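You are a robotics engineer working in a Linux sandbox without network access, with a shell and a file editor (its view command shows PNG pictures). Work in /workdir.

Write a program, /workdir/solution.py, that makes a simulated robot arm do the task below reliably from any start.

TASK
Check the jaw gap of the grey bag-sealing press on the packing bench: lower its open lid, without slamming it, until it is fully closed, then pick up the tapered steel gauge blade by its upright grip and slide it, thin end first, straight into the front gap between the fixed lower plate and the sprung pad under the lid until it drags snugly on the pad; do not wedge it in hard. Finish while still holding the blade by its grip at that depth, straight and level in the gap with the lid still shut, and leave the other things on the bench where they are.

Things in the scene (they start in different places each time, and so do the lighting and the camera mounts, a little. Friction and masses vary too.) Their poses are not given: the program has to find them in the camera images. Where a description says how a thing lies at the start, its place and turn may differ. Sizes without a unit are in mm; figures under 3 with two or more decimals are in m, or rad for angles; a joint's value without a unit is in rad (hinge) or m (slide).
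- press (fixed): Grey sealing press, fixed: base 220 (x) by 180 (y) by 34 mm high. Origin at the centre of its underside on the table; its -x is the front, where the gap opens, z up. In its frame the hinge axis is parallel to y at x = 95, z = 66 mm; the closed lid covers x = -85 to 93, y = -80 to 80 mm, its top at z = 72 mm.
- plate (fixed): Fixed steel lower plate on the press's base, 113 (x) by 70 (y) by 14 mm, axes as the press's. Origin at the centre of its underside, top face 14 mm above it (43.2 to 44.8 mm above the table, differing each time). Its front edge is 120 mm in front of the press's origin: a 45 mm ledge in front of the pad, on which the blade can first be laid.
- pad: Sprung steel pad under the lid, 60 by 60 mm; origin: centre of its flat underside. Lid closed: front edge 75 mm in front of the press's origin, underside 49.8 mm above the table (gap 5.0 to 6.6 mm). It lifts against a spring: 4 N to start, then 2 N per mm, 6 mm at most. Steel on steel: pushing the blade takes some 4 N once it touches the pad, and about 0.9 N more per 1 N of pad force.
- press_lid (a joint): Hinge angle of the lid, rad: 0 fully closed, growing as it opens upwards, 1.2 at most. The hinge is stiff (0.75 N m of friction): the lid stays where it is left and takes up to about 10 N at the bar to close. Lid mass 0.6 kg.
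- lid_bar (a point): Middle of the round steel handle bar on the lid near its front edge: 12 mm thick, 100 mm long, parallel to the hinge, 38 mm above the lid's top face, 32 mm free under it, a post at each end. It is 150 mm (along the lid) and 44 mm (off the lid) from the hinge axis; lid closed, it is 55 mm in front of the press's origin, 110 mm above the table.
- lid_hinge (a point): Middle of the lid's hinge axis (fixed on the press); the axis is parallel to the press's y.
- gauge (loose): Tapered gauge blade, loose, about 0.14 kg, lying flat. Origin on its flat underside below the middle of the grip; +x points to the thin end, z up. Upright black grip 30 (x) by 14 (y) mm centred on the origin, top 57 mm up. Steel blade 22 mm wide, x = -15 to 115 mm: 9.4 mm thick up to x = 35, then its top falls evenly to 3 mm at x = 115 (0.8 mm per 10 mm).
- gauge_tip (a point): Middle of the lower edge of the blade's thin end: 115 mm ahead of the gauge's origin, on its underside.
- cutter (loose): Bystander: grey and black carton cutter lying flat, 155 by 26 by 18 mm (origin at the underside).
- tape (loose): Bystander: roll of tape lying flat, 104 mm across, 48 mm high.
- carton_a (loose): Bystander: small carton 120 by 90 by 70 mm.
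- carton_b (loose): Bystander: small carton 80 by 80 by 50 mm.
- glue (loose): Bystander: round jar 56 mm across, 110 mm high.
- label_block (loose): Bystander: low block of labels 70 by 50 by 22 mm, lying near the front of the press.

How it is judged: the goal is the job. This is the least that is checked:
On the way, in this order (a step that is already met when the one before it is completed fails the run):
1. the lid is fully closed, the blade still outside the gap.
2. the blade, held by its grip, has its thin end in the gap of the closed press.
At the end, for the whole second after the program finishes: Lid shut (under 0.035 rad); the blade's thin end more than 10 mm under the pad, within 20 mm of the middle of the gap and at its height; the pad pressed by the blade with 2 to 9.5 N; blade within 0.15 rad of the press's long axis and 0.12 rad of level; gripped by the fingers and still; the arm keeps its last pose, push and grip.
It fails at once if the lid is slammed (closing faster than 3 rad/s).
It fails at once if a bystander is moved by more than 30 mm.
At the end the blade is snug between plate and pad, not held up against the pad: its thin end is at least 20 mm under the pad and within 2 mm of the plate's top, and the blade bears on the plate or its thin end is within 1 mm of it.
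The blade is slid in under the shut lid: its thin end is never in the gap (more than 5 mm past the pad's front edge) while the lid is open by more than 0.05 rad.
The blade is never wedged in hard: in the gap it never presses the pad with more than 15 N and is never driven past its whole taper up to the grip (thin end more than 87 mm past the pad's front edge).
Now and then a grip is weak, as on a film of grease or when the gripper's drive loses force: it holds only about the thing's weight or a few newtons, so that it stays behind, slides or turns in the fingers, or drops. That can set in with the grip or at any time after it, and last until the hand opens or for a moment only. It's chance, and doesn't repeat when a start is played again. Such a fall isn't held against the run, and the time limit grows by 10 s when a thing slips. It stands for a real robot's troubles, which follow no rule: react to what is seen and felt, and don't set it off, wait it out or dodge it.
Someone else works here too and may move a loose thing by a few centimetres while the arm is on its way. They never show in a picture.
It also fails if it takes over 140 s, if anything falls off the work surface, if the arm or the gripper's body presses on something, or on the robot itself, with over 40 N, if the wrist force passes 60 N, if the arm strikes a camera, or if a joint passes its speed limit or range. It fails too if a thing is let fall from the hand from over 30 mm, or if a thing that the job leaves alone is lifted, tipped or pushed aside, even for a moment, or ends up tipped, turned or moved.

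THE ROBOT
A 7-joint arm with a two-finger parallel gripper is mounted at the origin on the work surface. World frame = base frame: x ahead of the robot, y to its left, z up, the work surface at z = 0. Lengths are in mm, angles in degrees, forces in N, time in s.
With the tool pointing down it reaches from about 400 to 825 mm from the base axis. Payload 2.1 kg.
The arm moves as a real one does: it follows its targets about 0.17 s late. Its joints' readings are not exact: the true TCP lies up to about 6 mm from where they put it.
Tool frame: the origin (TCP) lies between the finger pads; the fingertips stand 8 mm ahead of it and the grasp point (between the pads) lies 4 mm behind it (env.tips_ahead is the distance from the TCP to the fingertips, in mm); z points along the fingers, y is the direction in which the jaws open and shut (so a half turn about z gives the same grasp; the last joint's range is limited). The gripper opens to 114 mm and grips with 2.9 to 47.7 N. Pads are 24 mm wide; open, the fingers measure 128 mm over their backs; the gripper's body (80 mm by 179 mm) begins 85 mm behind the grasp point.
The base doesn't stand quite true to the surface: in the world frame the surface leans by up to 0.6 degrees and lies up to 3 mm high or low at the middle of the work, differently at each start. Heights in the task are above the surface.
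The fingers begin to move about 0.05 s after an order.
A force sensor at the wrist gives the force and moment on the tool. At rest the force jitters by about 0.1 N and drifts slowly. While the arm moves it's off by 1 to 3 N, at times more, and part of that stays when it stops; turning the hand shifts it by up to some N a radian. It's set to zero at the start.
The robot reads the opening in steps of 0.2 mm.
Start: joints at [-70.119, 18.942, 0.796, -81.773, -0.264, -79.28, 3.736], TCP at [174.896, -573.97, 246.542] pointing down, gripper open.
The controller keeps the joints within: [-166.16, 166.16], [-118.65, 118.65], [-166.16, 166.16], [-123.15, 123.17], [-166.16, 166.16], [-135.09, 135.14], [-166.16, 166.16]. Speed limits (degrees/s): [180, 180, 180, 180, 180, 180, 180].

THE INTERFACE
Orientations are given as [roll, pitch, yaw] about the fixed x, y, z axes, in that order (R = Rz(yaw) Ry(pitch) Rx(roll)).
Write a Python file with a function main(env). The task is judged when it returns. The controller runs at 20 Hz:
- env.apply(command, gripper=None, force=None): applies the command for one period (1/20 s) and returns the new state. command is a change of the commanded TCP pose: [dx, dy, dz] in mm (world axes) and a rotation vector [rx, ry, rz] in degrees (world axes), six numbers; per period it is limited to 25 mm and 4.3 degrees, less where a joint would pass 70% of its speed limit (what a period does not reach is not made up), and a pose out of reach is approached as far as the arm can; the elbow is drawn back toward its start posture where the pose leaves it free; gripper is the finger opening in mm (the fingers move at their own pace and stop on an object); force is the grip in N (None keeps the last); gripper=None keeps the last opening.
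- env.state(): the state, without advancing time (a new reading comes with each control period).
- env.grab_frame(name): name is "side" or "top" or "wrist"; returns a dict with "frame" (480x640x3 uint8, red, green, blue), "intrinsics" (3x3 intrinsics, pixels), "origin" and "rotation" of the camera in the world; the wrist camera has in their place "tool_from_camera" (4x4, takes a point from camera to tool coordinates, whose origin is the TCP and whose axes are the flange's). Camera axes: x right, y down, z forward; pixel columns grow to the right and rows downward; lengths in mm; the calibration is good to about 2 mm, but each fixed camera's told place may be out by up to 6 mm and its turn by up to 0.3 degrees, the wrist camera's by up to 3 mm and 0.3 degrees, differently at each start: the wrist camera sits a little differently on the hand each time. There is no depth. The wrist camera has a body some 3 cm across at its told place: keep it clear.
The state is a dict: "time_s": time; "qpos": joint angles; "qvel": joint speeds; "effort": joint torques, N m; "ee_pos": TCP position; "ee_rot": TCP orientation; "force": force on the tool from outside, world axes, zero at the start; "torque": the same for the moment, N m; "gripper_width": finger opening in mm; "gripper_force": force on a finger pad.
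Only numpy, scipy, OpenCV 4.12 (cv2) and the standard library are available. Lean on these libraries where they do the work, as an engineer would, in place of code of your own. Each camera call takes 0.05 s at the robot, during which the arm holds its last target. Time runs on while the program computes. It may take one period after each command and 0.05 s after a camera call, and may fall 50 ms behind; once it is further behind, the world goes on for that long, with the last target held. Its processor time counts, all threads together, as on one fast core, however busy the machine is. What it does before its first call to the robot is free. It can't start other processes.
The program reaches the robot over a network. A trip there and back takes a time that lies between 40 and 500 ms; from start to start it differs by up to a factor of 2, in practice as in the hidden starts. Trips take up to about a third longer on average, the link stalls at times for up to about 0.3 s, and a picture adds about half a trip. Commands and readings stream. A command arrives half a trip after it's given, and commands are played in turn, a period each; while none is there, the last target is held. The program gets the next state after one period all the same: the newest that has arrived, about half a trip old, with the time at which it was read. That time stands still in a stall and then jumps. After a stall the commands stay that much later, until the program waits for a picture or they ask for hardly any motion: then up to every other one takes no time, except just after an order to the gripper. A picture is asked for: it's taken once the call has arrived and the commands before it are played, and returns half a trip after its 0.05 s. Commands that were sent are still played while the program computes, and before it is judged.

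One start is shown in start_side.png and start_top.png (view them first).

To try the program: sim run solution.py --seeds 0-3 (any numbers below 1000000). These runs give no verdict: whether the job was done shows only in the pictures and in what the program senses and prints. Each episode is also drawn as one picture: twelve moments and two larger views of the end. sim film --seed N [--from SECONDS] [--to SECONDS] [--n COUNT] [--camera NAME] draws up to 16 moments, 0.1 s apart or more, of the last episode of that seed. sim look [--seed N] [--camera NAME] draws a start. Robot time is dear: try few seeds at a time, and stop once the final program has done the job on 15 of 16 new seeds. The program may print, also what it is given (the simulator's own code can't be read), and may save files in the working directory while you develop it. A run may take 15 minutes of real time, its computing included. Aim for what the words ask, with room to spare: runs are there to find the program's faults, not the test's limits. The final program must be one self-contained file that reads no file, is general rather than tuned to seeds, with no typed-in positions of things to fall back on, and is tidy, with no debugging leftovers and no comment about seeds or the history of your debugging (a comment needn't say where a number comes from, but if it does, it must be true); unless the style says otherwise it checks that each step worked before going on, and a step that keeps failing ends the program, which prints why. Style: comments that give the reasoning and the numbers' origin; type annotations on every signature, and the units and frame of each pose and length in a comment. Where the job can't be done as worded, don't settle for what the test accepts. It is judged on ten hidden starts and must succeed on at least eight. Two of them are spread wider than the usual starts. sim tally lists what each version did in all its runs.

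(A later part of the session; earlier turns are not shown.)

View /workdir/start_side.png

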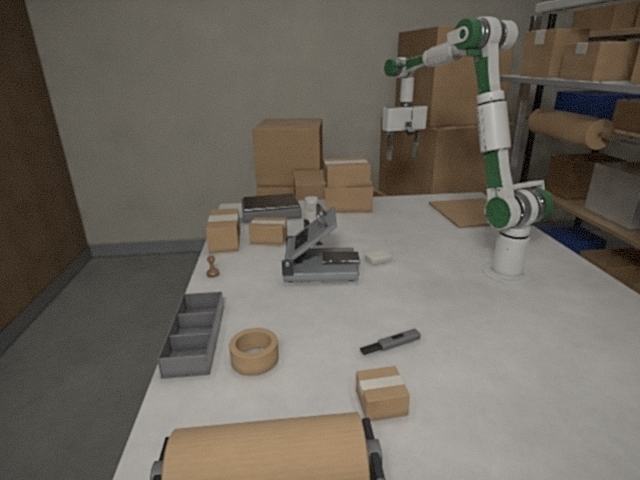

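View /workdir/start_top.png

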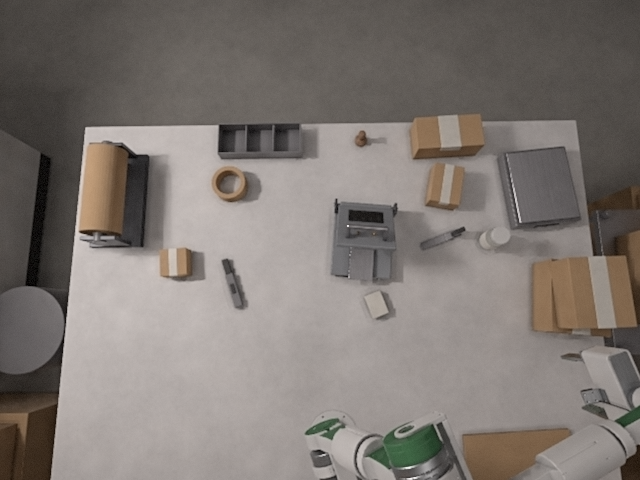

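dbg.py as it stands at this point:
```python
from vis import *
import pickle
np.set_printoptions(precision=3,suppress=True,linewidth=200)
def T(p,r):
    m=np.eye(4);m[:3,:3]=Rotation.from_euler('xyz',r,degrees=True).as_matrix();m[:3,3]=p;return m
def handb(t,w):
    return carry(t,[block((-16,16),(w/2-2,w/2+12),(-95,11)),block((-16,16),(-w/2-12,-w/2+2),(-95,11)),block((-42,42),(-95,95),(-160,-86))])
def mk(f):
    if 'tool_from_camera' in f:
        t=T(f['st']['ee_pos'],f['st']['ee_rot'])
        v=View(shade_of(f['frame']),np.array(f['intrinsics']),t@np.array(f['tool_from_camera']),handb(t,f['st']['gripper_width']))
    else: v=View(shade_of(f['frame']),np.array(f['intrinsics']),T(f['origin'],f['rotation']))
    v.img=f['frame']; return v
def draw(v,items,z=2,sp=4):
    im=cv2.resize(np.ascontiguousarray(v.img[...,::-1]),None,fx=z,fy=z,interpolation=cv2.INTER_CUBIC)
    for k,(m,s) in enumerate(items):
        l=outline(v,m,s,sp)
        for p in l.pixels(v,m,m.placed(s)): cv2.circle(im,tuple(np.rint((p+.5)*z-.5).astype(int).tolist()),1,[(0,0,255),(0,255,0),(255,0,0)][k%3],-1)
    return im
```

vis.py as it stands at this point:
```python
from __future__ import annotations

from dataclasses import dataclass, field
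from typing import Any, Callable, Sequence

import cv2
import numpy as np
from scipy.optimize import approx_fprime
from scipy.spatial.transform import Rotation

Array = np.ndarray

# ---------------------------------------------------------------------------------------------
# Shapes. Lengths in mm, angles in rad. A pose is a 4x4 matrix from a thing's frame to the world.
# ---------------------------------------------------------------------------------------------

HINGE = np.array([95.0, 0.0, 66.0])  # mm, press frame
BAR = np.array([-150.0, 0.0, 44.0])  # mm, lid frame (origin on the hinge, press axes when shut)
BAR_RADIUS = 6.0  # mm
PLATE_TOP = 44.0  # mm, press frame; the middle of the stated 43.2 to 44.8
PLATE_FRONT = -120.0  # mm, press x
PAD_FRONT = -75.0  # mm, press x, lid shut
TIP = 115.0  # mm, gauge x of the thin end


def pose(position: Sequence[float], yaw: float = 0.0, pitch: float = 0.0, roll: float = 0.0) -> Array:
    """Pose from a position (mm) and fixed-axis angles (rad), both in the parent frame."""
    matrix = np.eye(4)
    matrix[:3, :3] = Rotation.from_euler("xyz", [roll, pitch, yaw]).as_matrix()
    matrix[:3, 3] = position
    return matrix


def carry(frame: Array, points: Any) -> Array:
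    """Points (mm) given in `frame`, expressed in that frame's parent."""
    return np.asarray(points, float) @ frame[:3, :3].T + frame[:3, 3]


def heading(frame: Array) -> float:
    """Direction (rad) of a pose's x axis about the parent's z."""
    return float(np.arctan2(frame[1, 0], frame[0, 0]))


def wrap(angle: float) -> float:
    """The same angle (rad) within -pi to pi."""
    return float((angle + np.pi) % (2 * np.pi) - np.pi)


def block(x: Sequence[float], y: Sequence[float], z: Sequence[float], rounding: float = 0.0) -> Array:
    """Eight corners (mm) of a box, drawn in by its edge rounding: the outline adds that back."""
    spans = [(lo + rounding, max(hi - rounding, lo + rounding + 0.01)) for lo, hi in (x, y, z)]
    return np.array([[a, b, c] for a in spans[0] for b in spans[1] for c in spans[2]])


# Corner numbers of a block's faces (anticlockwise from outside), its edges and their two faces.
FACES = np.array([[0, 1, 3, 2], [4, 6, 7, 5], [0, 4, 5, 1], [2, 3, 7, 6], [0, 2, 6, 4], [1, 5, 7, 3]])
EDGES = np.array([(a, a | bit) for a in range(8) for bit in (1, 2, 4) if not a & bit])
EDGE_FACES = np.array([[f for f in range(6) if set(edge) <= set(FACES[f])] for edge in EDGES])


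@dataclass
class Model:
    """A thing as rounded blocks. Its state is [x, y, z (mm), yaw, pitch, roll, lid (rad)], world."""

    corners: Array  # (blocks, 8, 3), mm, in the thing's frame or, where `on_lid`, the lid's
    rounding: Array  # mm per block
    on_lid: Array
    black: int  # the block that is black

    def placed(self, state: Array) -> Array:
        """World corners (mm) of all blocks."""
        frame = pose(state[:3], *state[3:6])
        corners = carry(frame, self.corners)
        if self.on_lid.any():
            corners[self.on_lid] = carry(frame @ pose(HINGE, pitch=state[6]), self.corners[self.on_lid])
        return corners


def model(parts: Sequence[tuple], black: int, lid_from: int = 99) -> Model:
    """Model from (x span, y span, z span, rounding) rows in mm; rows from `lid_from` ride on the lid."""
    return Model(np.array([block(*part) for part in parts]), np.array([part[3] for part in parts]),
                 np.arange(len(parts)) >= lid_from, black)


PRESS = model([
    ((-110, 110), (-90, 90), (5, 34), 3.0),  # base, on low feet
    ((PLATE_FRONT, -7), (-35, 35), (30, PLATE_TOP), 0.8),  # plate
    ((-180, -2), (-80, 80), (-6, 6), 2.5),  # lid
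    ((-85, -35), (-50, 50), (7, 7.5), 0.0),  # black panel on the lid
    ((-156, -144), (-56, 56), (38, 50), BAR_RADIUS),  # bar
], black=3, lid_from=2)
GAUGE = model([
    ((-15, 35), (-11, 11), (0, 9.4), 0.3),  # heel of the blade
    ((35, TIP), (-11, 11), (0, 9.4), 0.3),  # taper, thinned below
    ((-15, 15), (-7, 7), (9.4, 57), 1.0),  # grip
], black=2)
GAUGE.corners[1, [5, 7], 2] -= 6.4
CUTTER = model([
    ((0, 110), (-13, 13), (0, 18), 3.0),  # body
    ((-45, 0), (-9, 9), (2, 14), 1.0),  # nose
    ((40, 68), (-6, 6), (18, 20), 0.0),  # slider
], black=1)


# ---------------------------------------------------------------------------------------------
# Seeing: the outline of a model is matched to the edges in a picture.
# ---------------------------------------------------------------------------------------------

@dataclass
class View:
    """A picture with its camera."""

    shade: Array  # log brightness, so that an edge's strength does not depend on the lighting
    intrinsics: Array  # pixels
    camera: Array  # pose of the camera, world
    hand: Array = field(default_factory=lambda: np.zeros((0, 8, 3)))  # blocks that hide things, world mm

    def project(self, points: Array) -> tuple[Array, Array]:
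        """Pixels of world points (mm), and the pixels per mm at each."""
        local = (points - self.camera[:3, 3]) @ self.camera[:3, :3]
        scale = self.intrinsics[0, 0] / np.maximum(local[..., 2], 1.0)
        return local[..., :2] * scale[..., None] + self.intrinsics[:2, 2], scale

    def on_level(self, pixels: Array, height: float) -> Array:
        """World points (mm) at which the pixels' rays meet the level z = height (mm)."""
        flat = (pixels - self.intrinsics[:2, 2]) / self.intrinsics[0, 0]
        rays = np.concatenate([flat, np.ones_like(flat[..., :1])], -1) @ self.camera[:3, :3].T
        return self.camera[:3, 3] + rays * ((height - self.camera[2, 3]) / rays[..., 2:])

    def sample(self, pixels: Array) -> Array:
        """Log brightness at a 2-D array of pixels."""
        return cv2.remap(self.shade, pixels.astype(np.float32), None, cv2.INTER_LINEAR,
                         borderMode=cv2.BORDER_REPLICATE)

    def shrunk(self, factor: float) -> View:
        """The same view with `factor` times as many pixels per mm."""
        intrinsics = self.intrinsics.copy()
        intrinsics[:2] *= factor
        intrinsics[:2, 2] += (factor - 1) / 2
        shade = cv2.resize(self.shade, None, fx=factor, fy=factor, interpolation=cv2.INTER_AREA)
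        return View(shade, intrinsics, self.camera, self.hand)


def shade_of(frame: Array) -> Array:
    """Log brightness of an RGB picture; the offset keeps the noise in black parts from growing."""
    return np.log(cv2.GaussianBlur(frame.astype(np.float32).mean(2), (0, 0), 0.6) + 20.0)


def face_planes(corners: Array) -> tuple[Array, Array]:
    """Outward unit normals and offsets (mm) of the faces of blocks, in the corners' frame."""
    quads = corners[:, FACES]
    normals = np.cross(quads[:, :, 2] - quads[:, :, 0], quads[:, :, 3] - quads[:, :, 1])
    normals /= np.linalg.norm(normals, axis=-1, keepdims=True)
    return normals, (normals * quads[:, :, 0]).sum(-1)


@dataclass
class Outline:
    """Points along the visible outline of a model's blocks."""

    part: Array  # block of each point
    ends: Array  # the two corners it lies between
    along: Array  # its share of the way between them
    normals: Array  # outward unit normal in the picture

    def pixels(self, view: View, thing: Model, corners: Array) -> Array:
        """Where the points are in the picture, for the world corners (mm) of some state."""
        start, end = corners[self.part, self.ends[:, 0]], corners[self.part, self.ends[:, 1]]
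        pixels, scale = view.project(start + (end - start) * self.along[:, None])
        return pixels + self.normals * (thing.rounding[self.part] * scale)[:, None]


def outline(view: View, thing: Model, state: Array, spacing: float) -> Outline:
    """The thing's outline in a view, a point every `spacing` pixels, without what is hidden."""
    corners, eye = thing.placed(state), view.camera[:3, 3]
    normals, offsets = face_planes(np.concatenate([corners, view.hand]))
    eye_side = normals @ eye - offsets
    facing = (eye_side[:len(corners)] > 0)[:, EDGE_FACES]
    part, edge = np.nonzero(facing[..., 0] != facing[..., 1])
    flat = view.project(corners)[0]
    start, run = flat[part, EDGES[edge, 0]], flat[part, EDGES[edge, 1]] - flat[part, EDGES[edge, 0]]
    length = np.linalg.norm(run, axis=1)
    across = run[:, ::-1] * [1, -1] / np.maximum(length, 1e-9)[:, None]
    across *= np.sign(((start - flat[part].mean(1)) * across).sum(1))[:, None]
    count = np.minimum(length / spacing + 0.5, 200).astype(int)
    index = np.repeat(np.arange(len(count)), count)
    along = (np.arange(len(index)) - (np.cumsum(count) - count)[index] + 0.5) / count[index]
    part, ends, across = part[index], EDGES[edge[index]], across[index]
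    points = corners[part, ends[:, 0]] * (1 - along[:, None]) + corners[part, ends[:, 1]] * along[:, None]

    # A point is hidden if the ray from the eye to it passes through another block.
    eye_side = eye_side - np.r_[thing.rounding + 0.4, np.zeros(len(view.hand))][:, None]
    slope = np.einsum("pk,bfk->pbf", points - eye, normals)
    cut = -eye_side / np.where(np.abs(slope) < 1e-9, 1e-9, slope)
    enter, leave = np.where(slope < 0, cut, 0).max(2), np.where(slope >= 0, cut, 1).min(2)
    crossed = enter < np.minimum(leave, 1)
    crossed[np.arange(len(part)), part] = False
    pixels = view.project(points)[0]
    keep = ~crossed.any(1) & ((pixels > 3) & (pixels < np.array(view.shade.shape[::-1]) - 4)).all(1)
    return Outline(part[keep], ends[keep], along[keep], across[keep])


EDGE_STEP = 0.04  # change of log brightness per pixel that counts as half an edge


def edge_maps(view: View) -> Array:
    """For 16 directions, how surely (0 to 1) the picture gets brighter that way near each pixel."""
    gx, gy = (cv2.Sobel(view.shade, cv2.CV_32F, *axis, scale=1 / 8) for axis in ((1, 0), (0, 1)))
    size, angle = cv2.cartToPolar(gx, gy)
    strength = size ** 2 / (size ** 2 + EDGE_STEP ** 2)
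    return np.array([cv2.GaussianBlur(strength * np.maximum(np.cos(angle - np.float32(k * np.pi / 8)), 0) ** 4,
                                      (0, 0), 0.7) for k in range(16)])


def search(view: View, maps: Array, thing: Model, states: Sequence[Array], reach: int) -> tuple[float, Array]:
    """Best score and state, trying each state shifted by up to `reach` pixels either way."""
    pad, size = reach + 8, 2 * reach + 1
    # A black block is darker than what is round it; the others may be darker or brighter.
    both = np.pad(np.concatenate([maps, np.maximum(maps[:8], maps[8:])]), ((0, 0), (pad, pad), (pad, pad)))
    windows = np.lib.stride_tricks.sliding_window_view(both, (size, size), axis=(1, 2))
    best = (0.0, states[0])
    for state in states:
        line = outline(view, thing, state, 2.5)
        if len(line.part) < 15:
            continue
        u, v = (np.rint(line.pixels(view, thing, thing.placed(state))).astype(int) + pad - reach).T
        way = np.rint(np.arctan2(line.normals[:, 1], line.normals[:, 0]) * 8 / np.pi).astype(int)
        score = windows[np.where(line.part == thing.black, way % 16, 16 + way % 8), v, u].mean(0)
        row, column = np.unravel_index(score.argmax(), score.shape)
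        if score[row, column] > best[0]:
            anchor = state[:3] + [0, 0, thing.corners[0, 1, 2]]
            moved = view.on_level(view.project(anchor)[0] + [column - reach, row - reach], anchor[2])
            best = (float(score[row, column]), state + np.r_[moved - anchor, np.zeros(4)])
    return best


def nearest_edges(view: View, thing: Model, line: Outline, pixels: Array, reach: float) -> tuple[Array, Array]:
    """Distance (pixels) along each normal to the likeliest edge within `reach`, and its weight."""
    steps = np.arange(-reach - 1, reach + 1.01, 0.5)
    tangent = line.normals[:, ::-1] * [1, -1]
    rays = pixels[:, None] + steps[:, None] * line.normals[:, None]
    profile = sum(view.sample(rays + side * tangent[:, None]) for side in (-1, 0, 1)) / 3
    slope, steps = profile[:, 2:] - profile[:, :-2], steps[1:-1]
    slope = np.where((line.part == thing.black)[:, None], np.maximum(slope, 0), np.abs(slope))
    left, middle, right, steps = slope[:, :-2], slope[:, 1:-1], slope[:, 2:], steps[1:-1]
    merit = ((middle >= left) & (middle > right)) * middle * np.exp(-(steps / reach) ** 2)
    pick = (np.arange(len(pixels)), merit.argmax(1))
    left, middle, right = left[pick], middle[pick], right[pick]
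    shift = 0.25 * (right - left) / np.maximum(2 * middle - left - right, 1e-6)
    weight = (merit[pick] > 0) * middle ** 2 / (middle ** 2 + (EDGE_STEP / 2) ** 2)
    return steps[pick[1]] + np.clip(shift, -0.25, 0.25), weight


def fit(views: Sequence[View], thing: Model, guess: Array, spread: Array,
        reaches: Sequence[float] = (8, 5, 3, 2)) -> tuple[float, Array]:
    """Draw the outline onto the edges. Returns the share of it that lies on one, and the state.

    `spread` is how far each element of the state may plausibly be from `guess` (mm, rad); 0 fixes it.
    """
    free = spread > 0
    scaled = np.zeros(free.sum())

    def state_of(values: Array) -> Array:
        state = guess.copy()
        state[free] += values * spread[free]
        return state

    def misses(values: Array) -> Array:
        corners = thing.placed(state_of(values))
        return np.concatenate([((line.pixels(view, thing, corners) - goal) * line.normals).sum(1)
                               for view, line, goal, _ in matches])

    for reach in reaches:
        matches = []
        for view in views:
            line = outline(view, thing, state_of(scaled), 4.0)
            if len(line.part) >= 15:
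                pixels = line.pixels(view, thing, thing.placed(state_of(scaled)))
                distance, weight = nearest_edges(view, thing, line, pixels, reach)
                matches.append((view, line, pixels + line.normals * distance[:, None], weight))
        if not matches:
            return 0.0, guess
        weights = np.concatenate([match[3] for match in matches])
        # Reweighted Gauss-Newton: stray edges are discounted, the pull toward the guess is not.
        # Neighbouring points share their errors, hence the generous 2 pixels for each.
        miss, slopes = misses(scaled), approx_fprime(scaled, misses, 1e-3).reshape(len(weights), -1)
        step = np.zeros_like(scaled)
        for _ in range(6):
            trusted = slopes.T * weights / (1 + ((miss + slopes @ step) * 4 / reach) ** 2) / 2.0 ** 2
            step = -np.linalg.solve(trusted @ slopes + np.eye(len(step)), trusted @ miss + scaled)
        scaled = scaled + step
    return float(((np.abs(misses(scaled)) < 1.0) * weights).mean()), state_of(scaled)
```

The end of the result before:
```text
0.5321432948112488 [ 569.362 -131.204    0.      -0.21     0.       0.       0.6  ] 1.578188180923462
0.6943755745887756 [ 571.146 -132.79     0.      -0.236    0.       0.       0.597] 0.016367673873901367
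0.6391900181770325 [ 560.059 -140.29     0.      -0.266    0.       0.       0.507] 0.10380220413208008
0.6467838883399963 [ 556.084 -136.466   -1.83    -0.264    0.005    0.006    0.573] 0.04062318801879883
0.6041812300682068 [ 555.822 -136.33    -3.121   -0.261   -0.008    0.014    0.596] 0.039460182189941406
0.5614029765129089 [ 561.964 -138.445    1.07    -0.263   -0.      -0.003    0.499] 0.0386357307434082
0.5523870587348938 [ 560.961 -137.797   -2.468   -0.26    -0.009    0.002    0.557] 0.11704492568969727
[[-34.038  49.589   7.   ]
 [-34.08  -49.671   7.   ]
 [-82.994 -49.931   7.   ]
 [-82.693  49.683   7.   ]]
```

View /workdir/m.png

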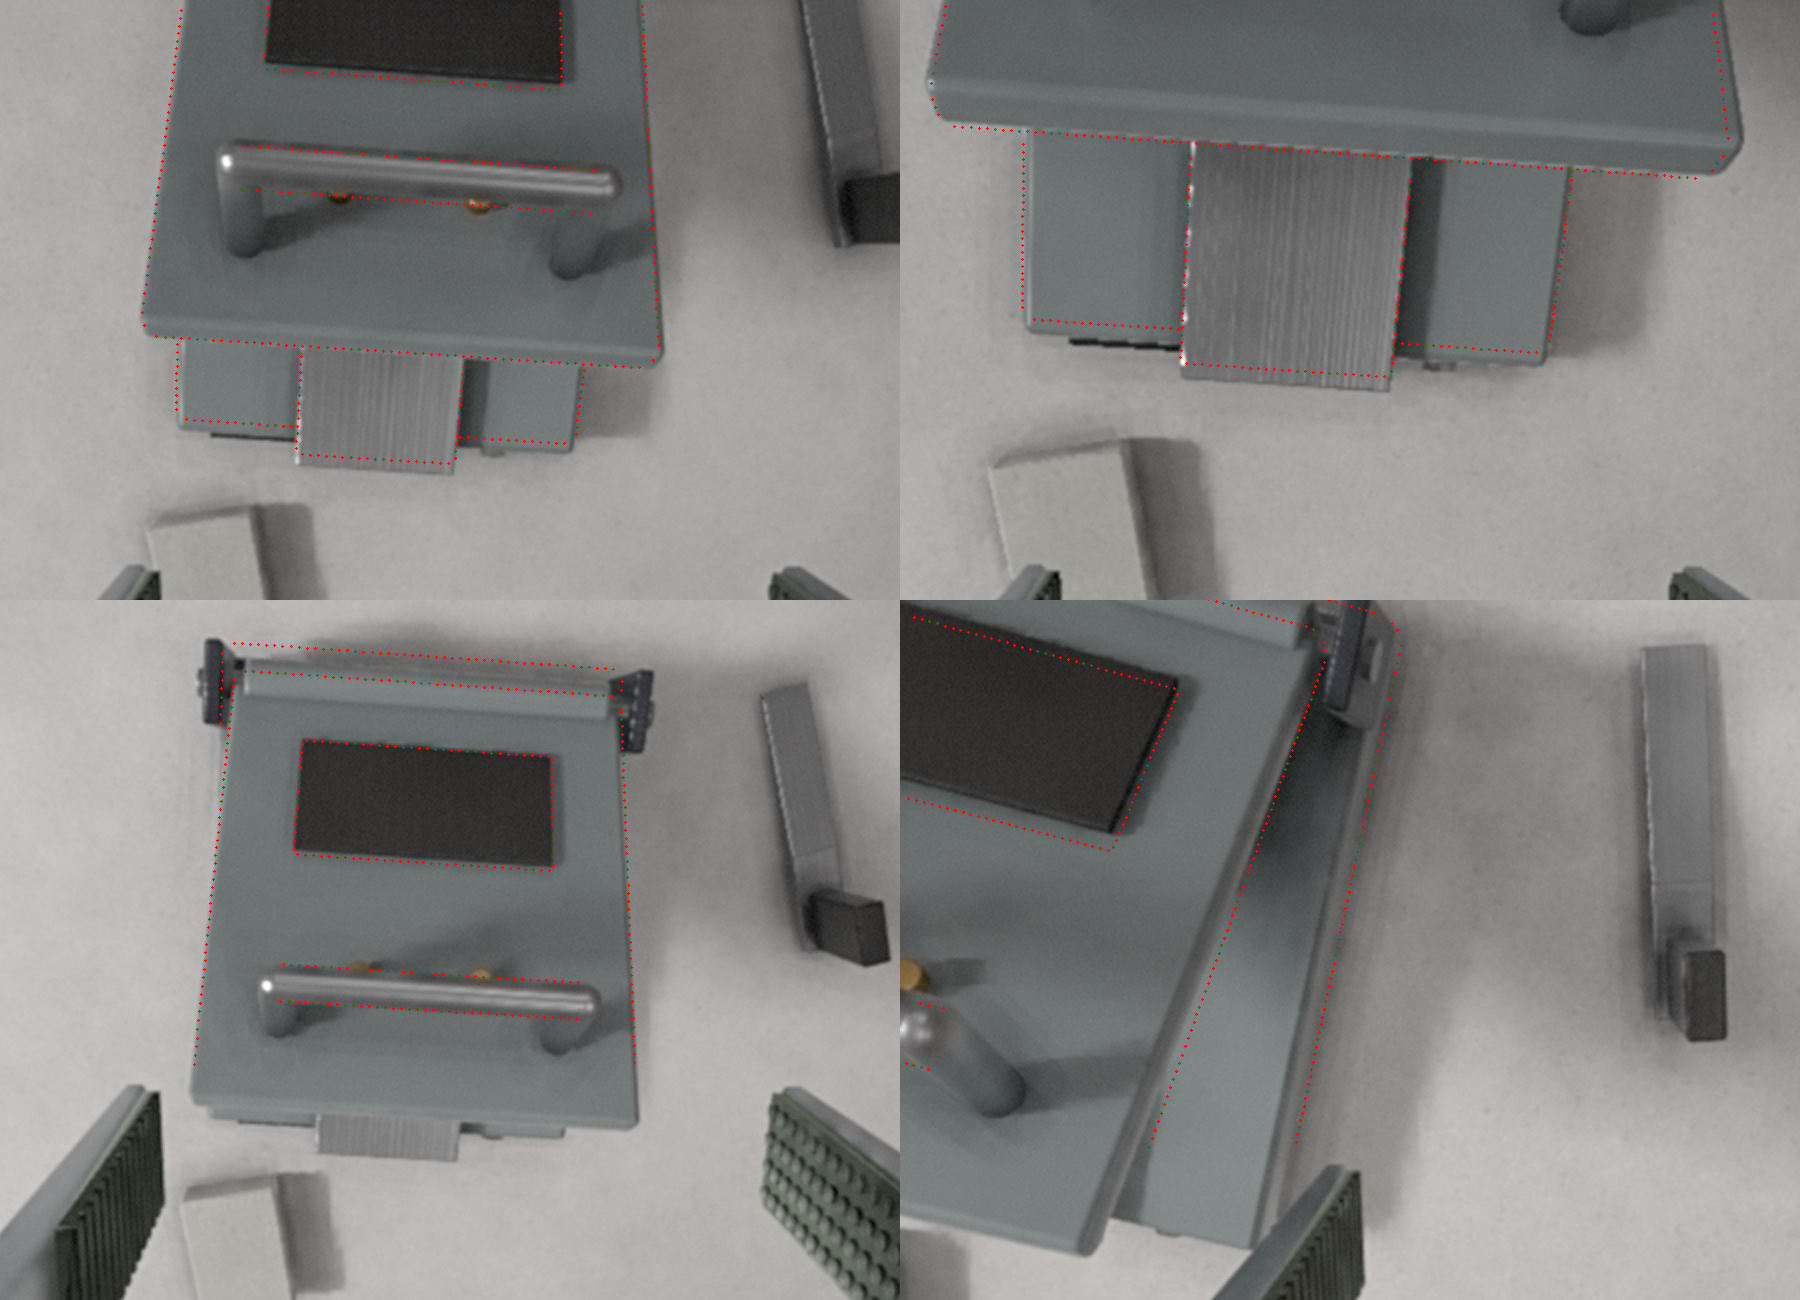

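```bash
cd /workdir; sed -i 's/,block((-42,42),(-95,95),(-160,-86))//; s/v=View(shade_of(f\[.frame.\]),np.array(f\[.intrinsics.\]),t@/v=View(shade_of(f["frame"][:425]),np.array(f["intrinsics"]),t@/' dbg.py
cat > t2.py <<'E'
from dbg import *
l,p=pickle.load(open('d/e1.pkl','rb'))
V=[mk(f) for f in p]
k=[0,1,2,4]
M=Model(PRESS.corners[k],PRESS.rounding[k],PRESS.on_lid[k],9)
s=np.array([556,-137,-2,-.26,0,0,.58])
for vs in ([V[0]],[V[1]],[V[2]],V[:5],V[:3]):
    sc,s2=fit(vs,M,s,np.array([10,10,5,.1,.01,.01,.2]),(8,8,5,3,2,2));print(sc,s2)
px=(np.array([(245,1088),(616,1113),(619,1279),(232,1253)])-[0,880]+.5)/3-.5+[220,40]
L=pose(s2[:3],*s2[3:6])@pose(HINGE,pitch=s2[6]); v=View(V[2].shade,V[2].intrinsics,np.linalg.inv(L)@V[2].camera)
print(v.on_level(px,7))
ims=[draw(v,[(M,s2)]) for v in V[:4]]
cv2.imwrite('m.png',np.vstack([np.hstack([ims[0][:600,300:1200],ims[1][:600,300:1200]]),np.hstack([ims[2][80:780,300:1200],ims[3][:700,:900]])]))
E
python3 t2.py
```

View /workdir/m.png

```text
0.6790024042129517 [ 555.721 -136.548   -2.798   -0.265   -0.       0.005    0.584]
0.7671270966529846 [ 555.544 -135.773   -6.355   -0.26    -0.007    0.011    0.62 ]
0.6237623691558838 [ 551.666 -135.576   -3.666   -0.263   -0.006    0.       0.612]
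0.5855996608734131 [ 556.019 -136.142   -3.188   -0.255   -0.014   -0.002    0.618]
0.6590798497200012 [ 555.487 -136.197   -3.799   -0.259   -0.001    0.006    0.603]
[[-29.169  49.815   7.   ]
 [-29.334 -50.297   7.   ]
 [-80.101 -49.775   7.   ]
 [-79.638  49.917   7.   ]]
```

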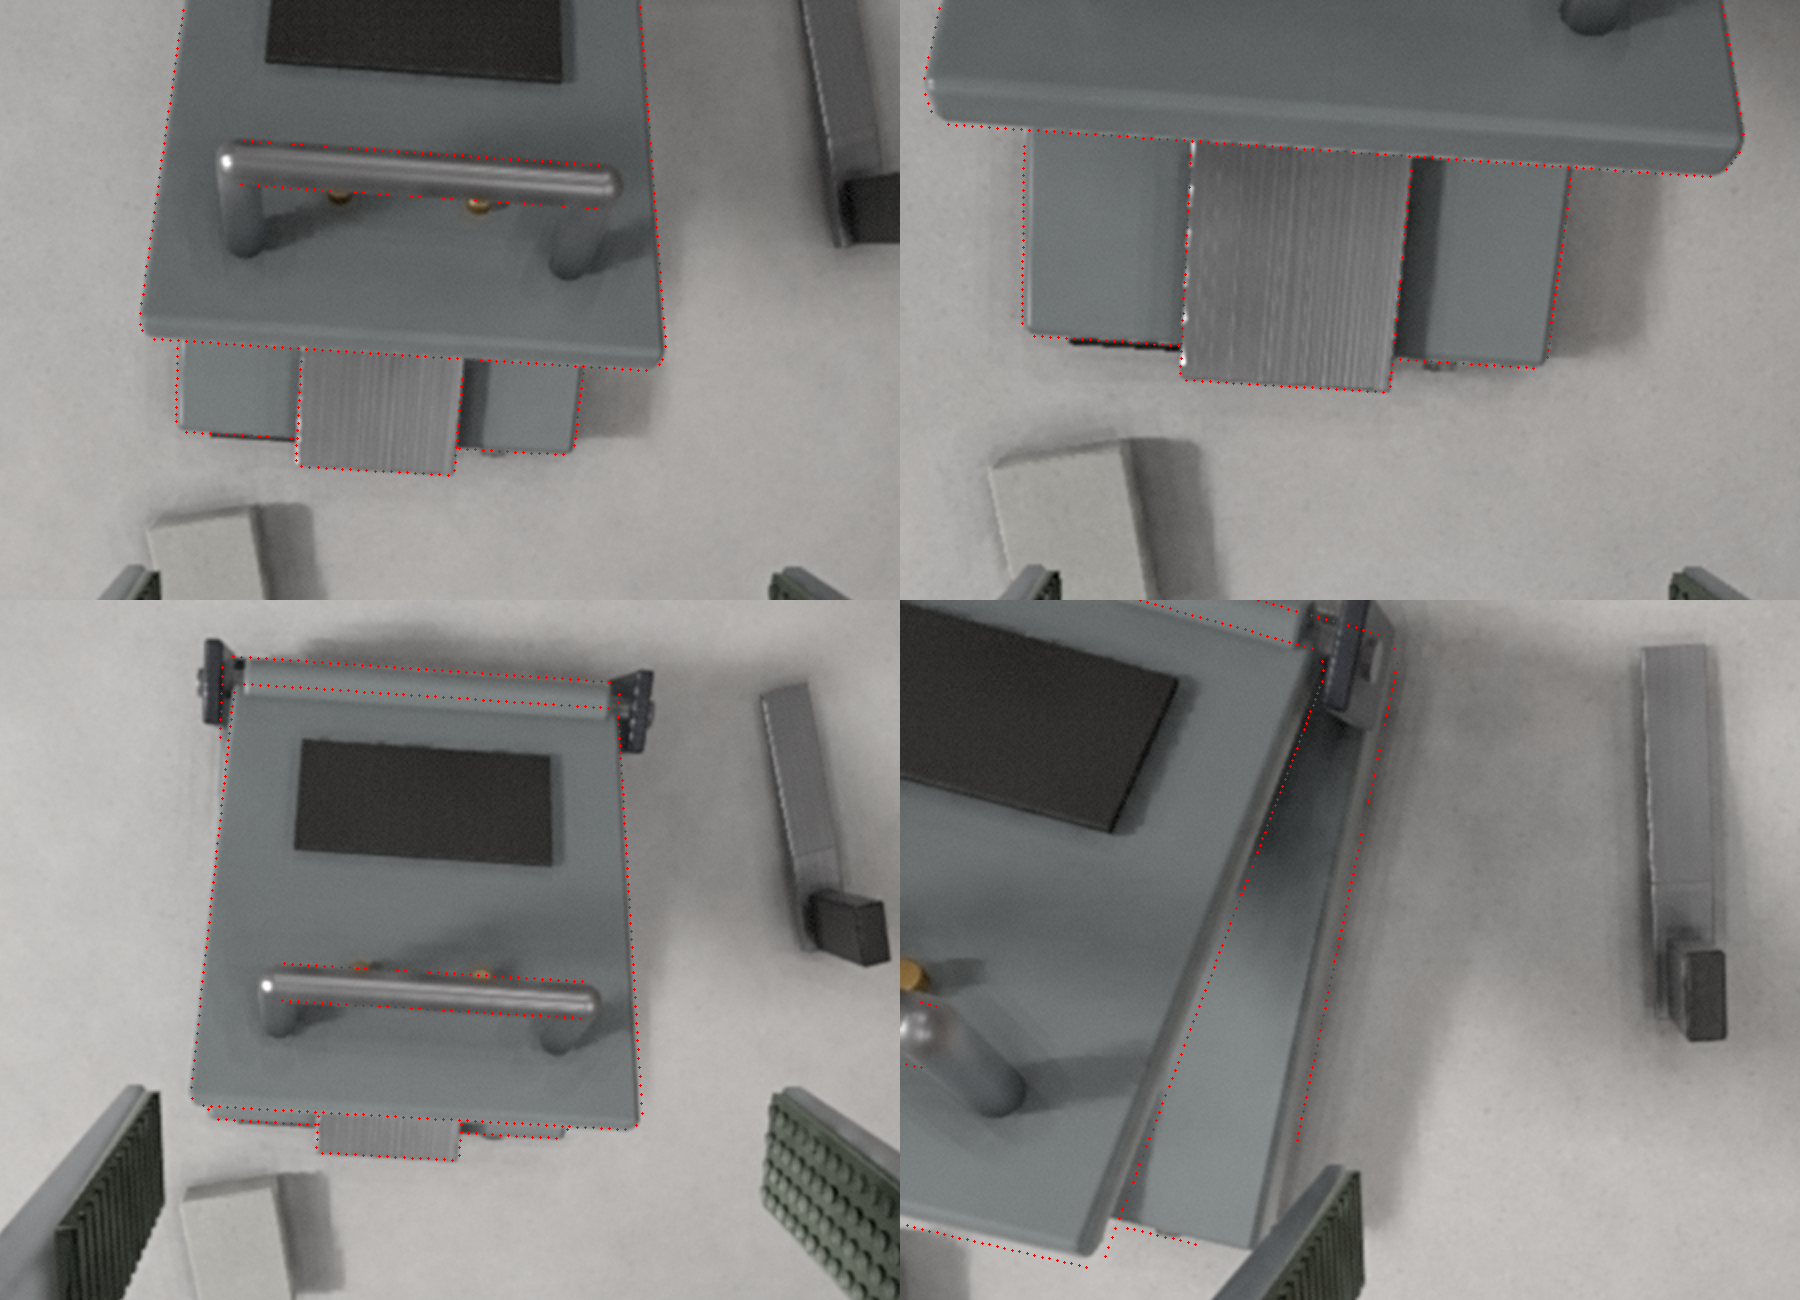

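```bash
cd /workdir; sed -i 's/((-85, -35), (-50, 50), (7, 7.5), 0.0)/((-80, -30), (-50, 50), (7, 7.5), 0.0)/; s/((-110, 110), (-90, 90), (5, 34), 3.0)/((-110, 110), (-90, 90), (4, 30), 3.0)/' vis.py
cat >> vis.py <<'E'


def flat_state(position: Sequence[float], yaw: float, lid: float = 0.0) -> Array:
    """State of a thing that stands level at a world position (mm), turned by `yaw` (rad)."""
    return np.array([*position, yaw, 0.0, 0.0, lid])


def bench_mask(view: View, height: float) -> Array:
    """Pixels that show, at `height` (mm), the bench ahead within the arm's reach, with some to spare."""
    rows, columns = np.indices(view.shade.shape)
    points = view.on_level(np.dstack([columns, rows]).astype(float), height)
    radius = np.hypot(points[..., 0], points[..., 1])
    return (radius > 300) & (radius < 860) & (points[..., 0] > 200)


def peaks(merit: Array, apart: int, count: int) -> list[Array]:
    """Pixels of the highest positive local maxima, at least `apart` pixels from each other."""
    merit, found = merit.astype(np.float32), []
    while len(found) < count:
        _, value, _, pixel = cv2.minMaxLoc(merit)
        if value <= 0:
            break
        found.append(np.array(pixel, float))
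        cv2.circle(merit, pixel, apart, 0, -1)
    return found


def find_press(top: View, frame: Array) -> Array | None:
    """State of the press from the top camera: a large grey patch whose edges fit the model."""
    bench = bench_mask(top, 50.0)
    red, blue = frame[..., 0].astype(np.float32), frame[..., 2].astype(np.float32)
    grey = (top.shade < np.median(top.shade[bench]) - 0.2) & (red < 1.25 * blue + 5)  # not cardboard
    cover = cv2.blur((grey & bench).astype(np.float32), (61, 61))  # about the press's width
    maps = edge_maps(top)
    for pixel in peaks(cover - 0.3, 25, 4):
        x, y, _ = top.on_level(pixel, 60.0)
        # The arm can only work at the gap if that faces the robot, give or take.
        states = [flat_state((x, y, 0), np.arctan2(y, x) + turn, lid)
                  for turn in np.arange(-1.0, 1.01, 0.1) for lid in np.arange(0.0, 1.21, 0.15)]
        _, state = search(top, maps, PRESS, states, 14)
        _, state = search(top, maps, PRESS, nearby(state, (-0.05, 0, 0.05), np.arange(-0.2, 0.21, 0.05)), 4)
        score, state = fit([top], PRESS, state, np.array([10, 10, 0, 0.1, 0, 0, 0.2]), (3, 2, 2))
        if score > 0.5:
            return state
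    return None


def nearby(state: Array, turns: Sequence[float], lids: Sequence[float] = (0.0,)) -> list[Array]:
    """Variants of a state, with these changes (rad) of yaw and lid angle."""
    return [state + [0, 0, 0, turn, 0, 0, lid] for turn in turns for lid in lids]


def black_spots(view: View, press: Array, count: int) -> list[Array]:
    """Pixels of the darkest small spots on the bench, off the press, in a view of about 3 mm a pixel."""
    soft = cv2.GaussianBlur(view.shade, (0, 0), 1.0)
    depth = cv2.morphologyEx(soft, cv2.MORPH_BLACKHAT, np.ones((21, 21), np.uint8)) * bench_mask(view, 30.0)
    for corners in PRESS.placed(press):
        cv2.fillConvexPoly(depth, cv2.convexHull(view.project(corners)[0].astype(np.int32)), 0)
    return peaks(depth - 0.4, 8, count)


def match_at(view: View, maps: Array, thing: Model, pixel: Array) -> tuple[float, Array]:
    """Best score and state of a thing on the bench whose black block shows at about this pixel."""
    black = thing.corners[thing.black].mean(0)
    spot = view.on_level(pixel, black[2])
    states = [flat_state(spot - carry(pose((0, 0, 0), yaw), black), yaw)
              for yaw in np.arange(0, 2 * np.pi, np.pi / 24)]
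    _, state = search(view, maps, thing, states, 5)
    return search(view, maps, thing, nearby(state, np.arange(-0.09, 0.1, 0.03)), 2)


def find_gauges(view: View, press: Array) -> list[tuple[float, Array]]:
    """Scores and states of what may be the gauge, likeliest first."""
    maps, found = edge_maps(view), []
    for pixel in black_spots(view, press, 12):
        score, state = match_at(view, maps, GAUGE, pixel)
        found.append((score, state, match_at(view, maps, CUTTER, pixel)))
    return found
E
cat > t3.py <<'E'
from dbg import *
import time,sys
from multiprocessing import Pool
cv2.setNumThreads(1)
f0=pickle.load(open('d/s0_3.pkl','rb'))['top']
def one(i):
    f=dict(f0,frame=cv2.imread(f'pics/look_{i}.png')[...,::-1].copy())
    v=mk(f);t=time.time();p=find_press(v,f['frame']);t1=time.time()
    if p is None: print(i,'nopress');return v.img[110:370,110:570,::-1]
    sc=fit([v],PRESS,p,np.array([10,10,0,.1,0,0,.2]),(2,))[0]
    g=find_gauges(v,p);g.sort(key=lambda a:-a[0]);t2=time.time()
    print(i,round(sc,2),p[[0,1,3,6]],f'{t1-t:.1f} {t2-t1:.1f}',len(g),[(round(a[0],2),round(a[2][0],2)) for a in g[:4]])
    c=max(g,key=lambda a:a[2][0])[2][1]
    im=draw(v,[(PRESS,p),(GAUGE,g[0][1]),(CUTTER,c)],2,3)[220:740,220:1140]
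    im=cv2.resize(im,None,fx=.5,fy=.5,interpolation=cv2.INTER_AREA);cv2.putText(im,str(i),(5,250),0,.6,(0,0,0));return im
ids=list(range(int(sys.argv[1]),int(sys.argv[1])+24))
ims=Pool(4).map(one,ids)
cv2.imwrite('m.png',np.vstack([np.hstack(ims[i:i+4]) for i in range(0,24,4)]))
E
export OMP_NUM_THREADS=1 OPENBLAS_NUM_THREADS=1; python3 t3.py 9 | sort -n
```

View /workdir/m.png

```text
9 0.83 [553.369  64.604  -0.065   0.754] 1.6 2.5 12 [(0.56, 0.59), (0.56, 0.48), (0.55, 0.61), (0.54, 0.61)]
10 0.82 [600.089  91.05   -0.253   0.823] 0.6 2.4 12 [(0.67, 0.64), (0.63, 0.45), (0.62, 0.45), (0.59, 0.55)]
11 0.77 [568.484 107.994   0.167   0.551] 1.2 2.3 12 [(0.62, 0.63), (0.62, 0.64), (0.58, 0.51), (0.54, 0.55)]
12 0.65 [566.612   7.937   0.231   0.536] 0.7 2.5 12 [(0.64, 0.62), (0.61, 0.64), (0.55, 0.47), (0.54, 0.54)]
13 0.75 [638.316   9.09   -0.219   0.655] 1.5 2.5 12 [(0.62, 0.61), (0.61, 0.63), (0.53, 0.35), (0.47, 0.42)]
14 0.69 [588.914  47.472  -0.322   0.858] 0.9 3.2 12 [(0.62, 0.46), (0.62, 0.66), (0.61, 0.66), (0.61, 0.65)]
15 nopress
16 0.77 [596.053  88.844  -0.115   0.805] 1.6 2.6 12 [(0.58, 0.63), (0.57, 0.62), (0.56, 0.54), (0.54, 0.51)]
17 0.83 [ 592.171 -101.214    0.214    0.713] 0.8 2.4 12 [(0.64, 0.53), (0.63, 0.71), (0.62, 0.71), (0.57, 0.44)]
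18 0.69 [626.29  168.916  -0.378   0.715] 0.6 2.5 12 [(0.51, 0.64), (0.51, 0.42), (0.5, 0.43), (0.49, 0.44)]
19 0.69 [563.177  27.206  -0.165   1.028] 0.6 2.4 12 [(0.62, 0.71), (0.54, 0.45), (0.54, 0.57), (0.51, 0.54)]
20 0.83 [611.456 -29.869  -0.072   0.828] 0.6 2.6 12 [(0.55, 0.61), (0.55, 0.61), (0.53, 0.43), (0.52, 0.47)]
21 0.61 [575.737 -23.576  -0.245   0.66 ] 0.7 2.4 12 [(0.52, 0.5), (0.52, 0.42), (0.51, 0.48), (0.48, 0.5)]
22 0.62 [501.686 185.391  -0.249   0.627] 1.0 2.3 12 [(0.61, 0.66), (0.6, 0.66), (0.59, 0.49), (0.54, 0.6)]
23 0.81 [572.375  14.477   0.034   0.755] 0.6 2.5 12 [(0.53, 0.67), (0.45, 0.37), (0.44, 0.35), (0.38, 0.45)]
24 0.83 [494.995  84.55   -0.052   0.935] 0.6 2.4 12 [(0.65, 0.48), (0.58, 0.65), (0.58, 0.65), (0.54, 0.47)]
25 0.86 [ 601.498 -122.422    0.055    0.631] 0.7 2.6 12 [(0.6, 0.74), (0.59, 0.73), (0.56, 0.55), (0.55, 0.47)]
26 0.75 [641.059   2.952  -0.236   0.762] 0.7 2.4 12 [(0.62, 0.44), (0.62, 0.47), (0.61, 0.65), (0.53, 0.59)]
27 0.79 [ 577.369 -113.483    0.009    0.737] 0.6 2.5 12 [(0.7, 0.48), (0.6, 0.67), (0.49, 0.55), (0.47, 0.42)]
28 0.66 [ 612.255 -106.141   -0.025    0.539] 1.3 2.3 12 [(0.64, 0.52), (0.58, 0.55), (0.58, 0.55), (0.48, 0.41)]
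29 0.67 [566.739  76.363   0.127   0.673] 0.7 3.0 12 [(0.65, 0.55), (0.58, 0.64), (0.57, 0.64), (0.56, 0.4)]
30 0.76 [642.049  68.323  -0.104   0.614] 0.6 2.6 12 [(0.55, 0.61), (0.53, 0.61), (0.51, 0.42), (0.51, 0.52)]
31 0.72 [579.821   0.143  -0.265   0.704] 0.8 3.3 12 [(0.6, 0.59), (0.59, 0.59), (0.57, 0.57), (0.54, 0.46)]
32 0.77 [489.252  -0.058  -0.096   0.524] 1.0 2.3 12 [(0.63, 0.51), (0.63, 0.52), (0.55, 0.63), (0.55, 0.63)]
```

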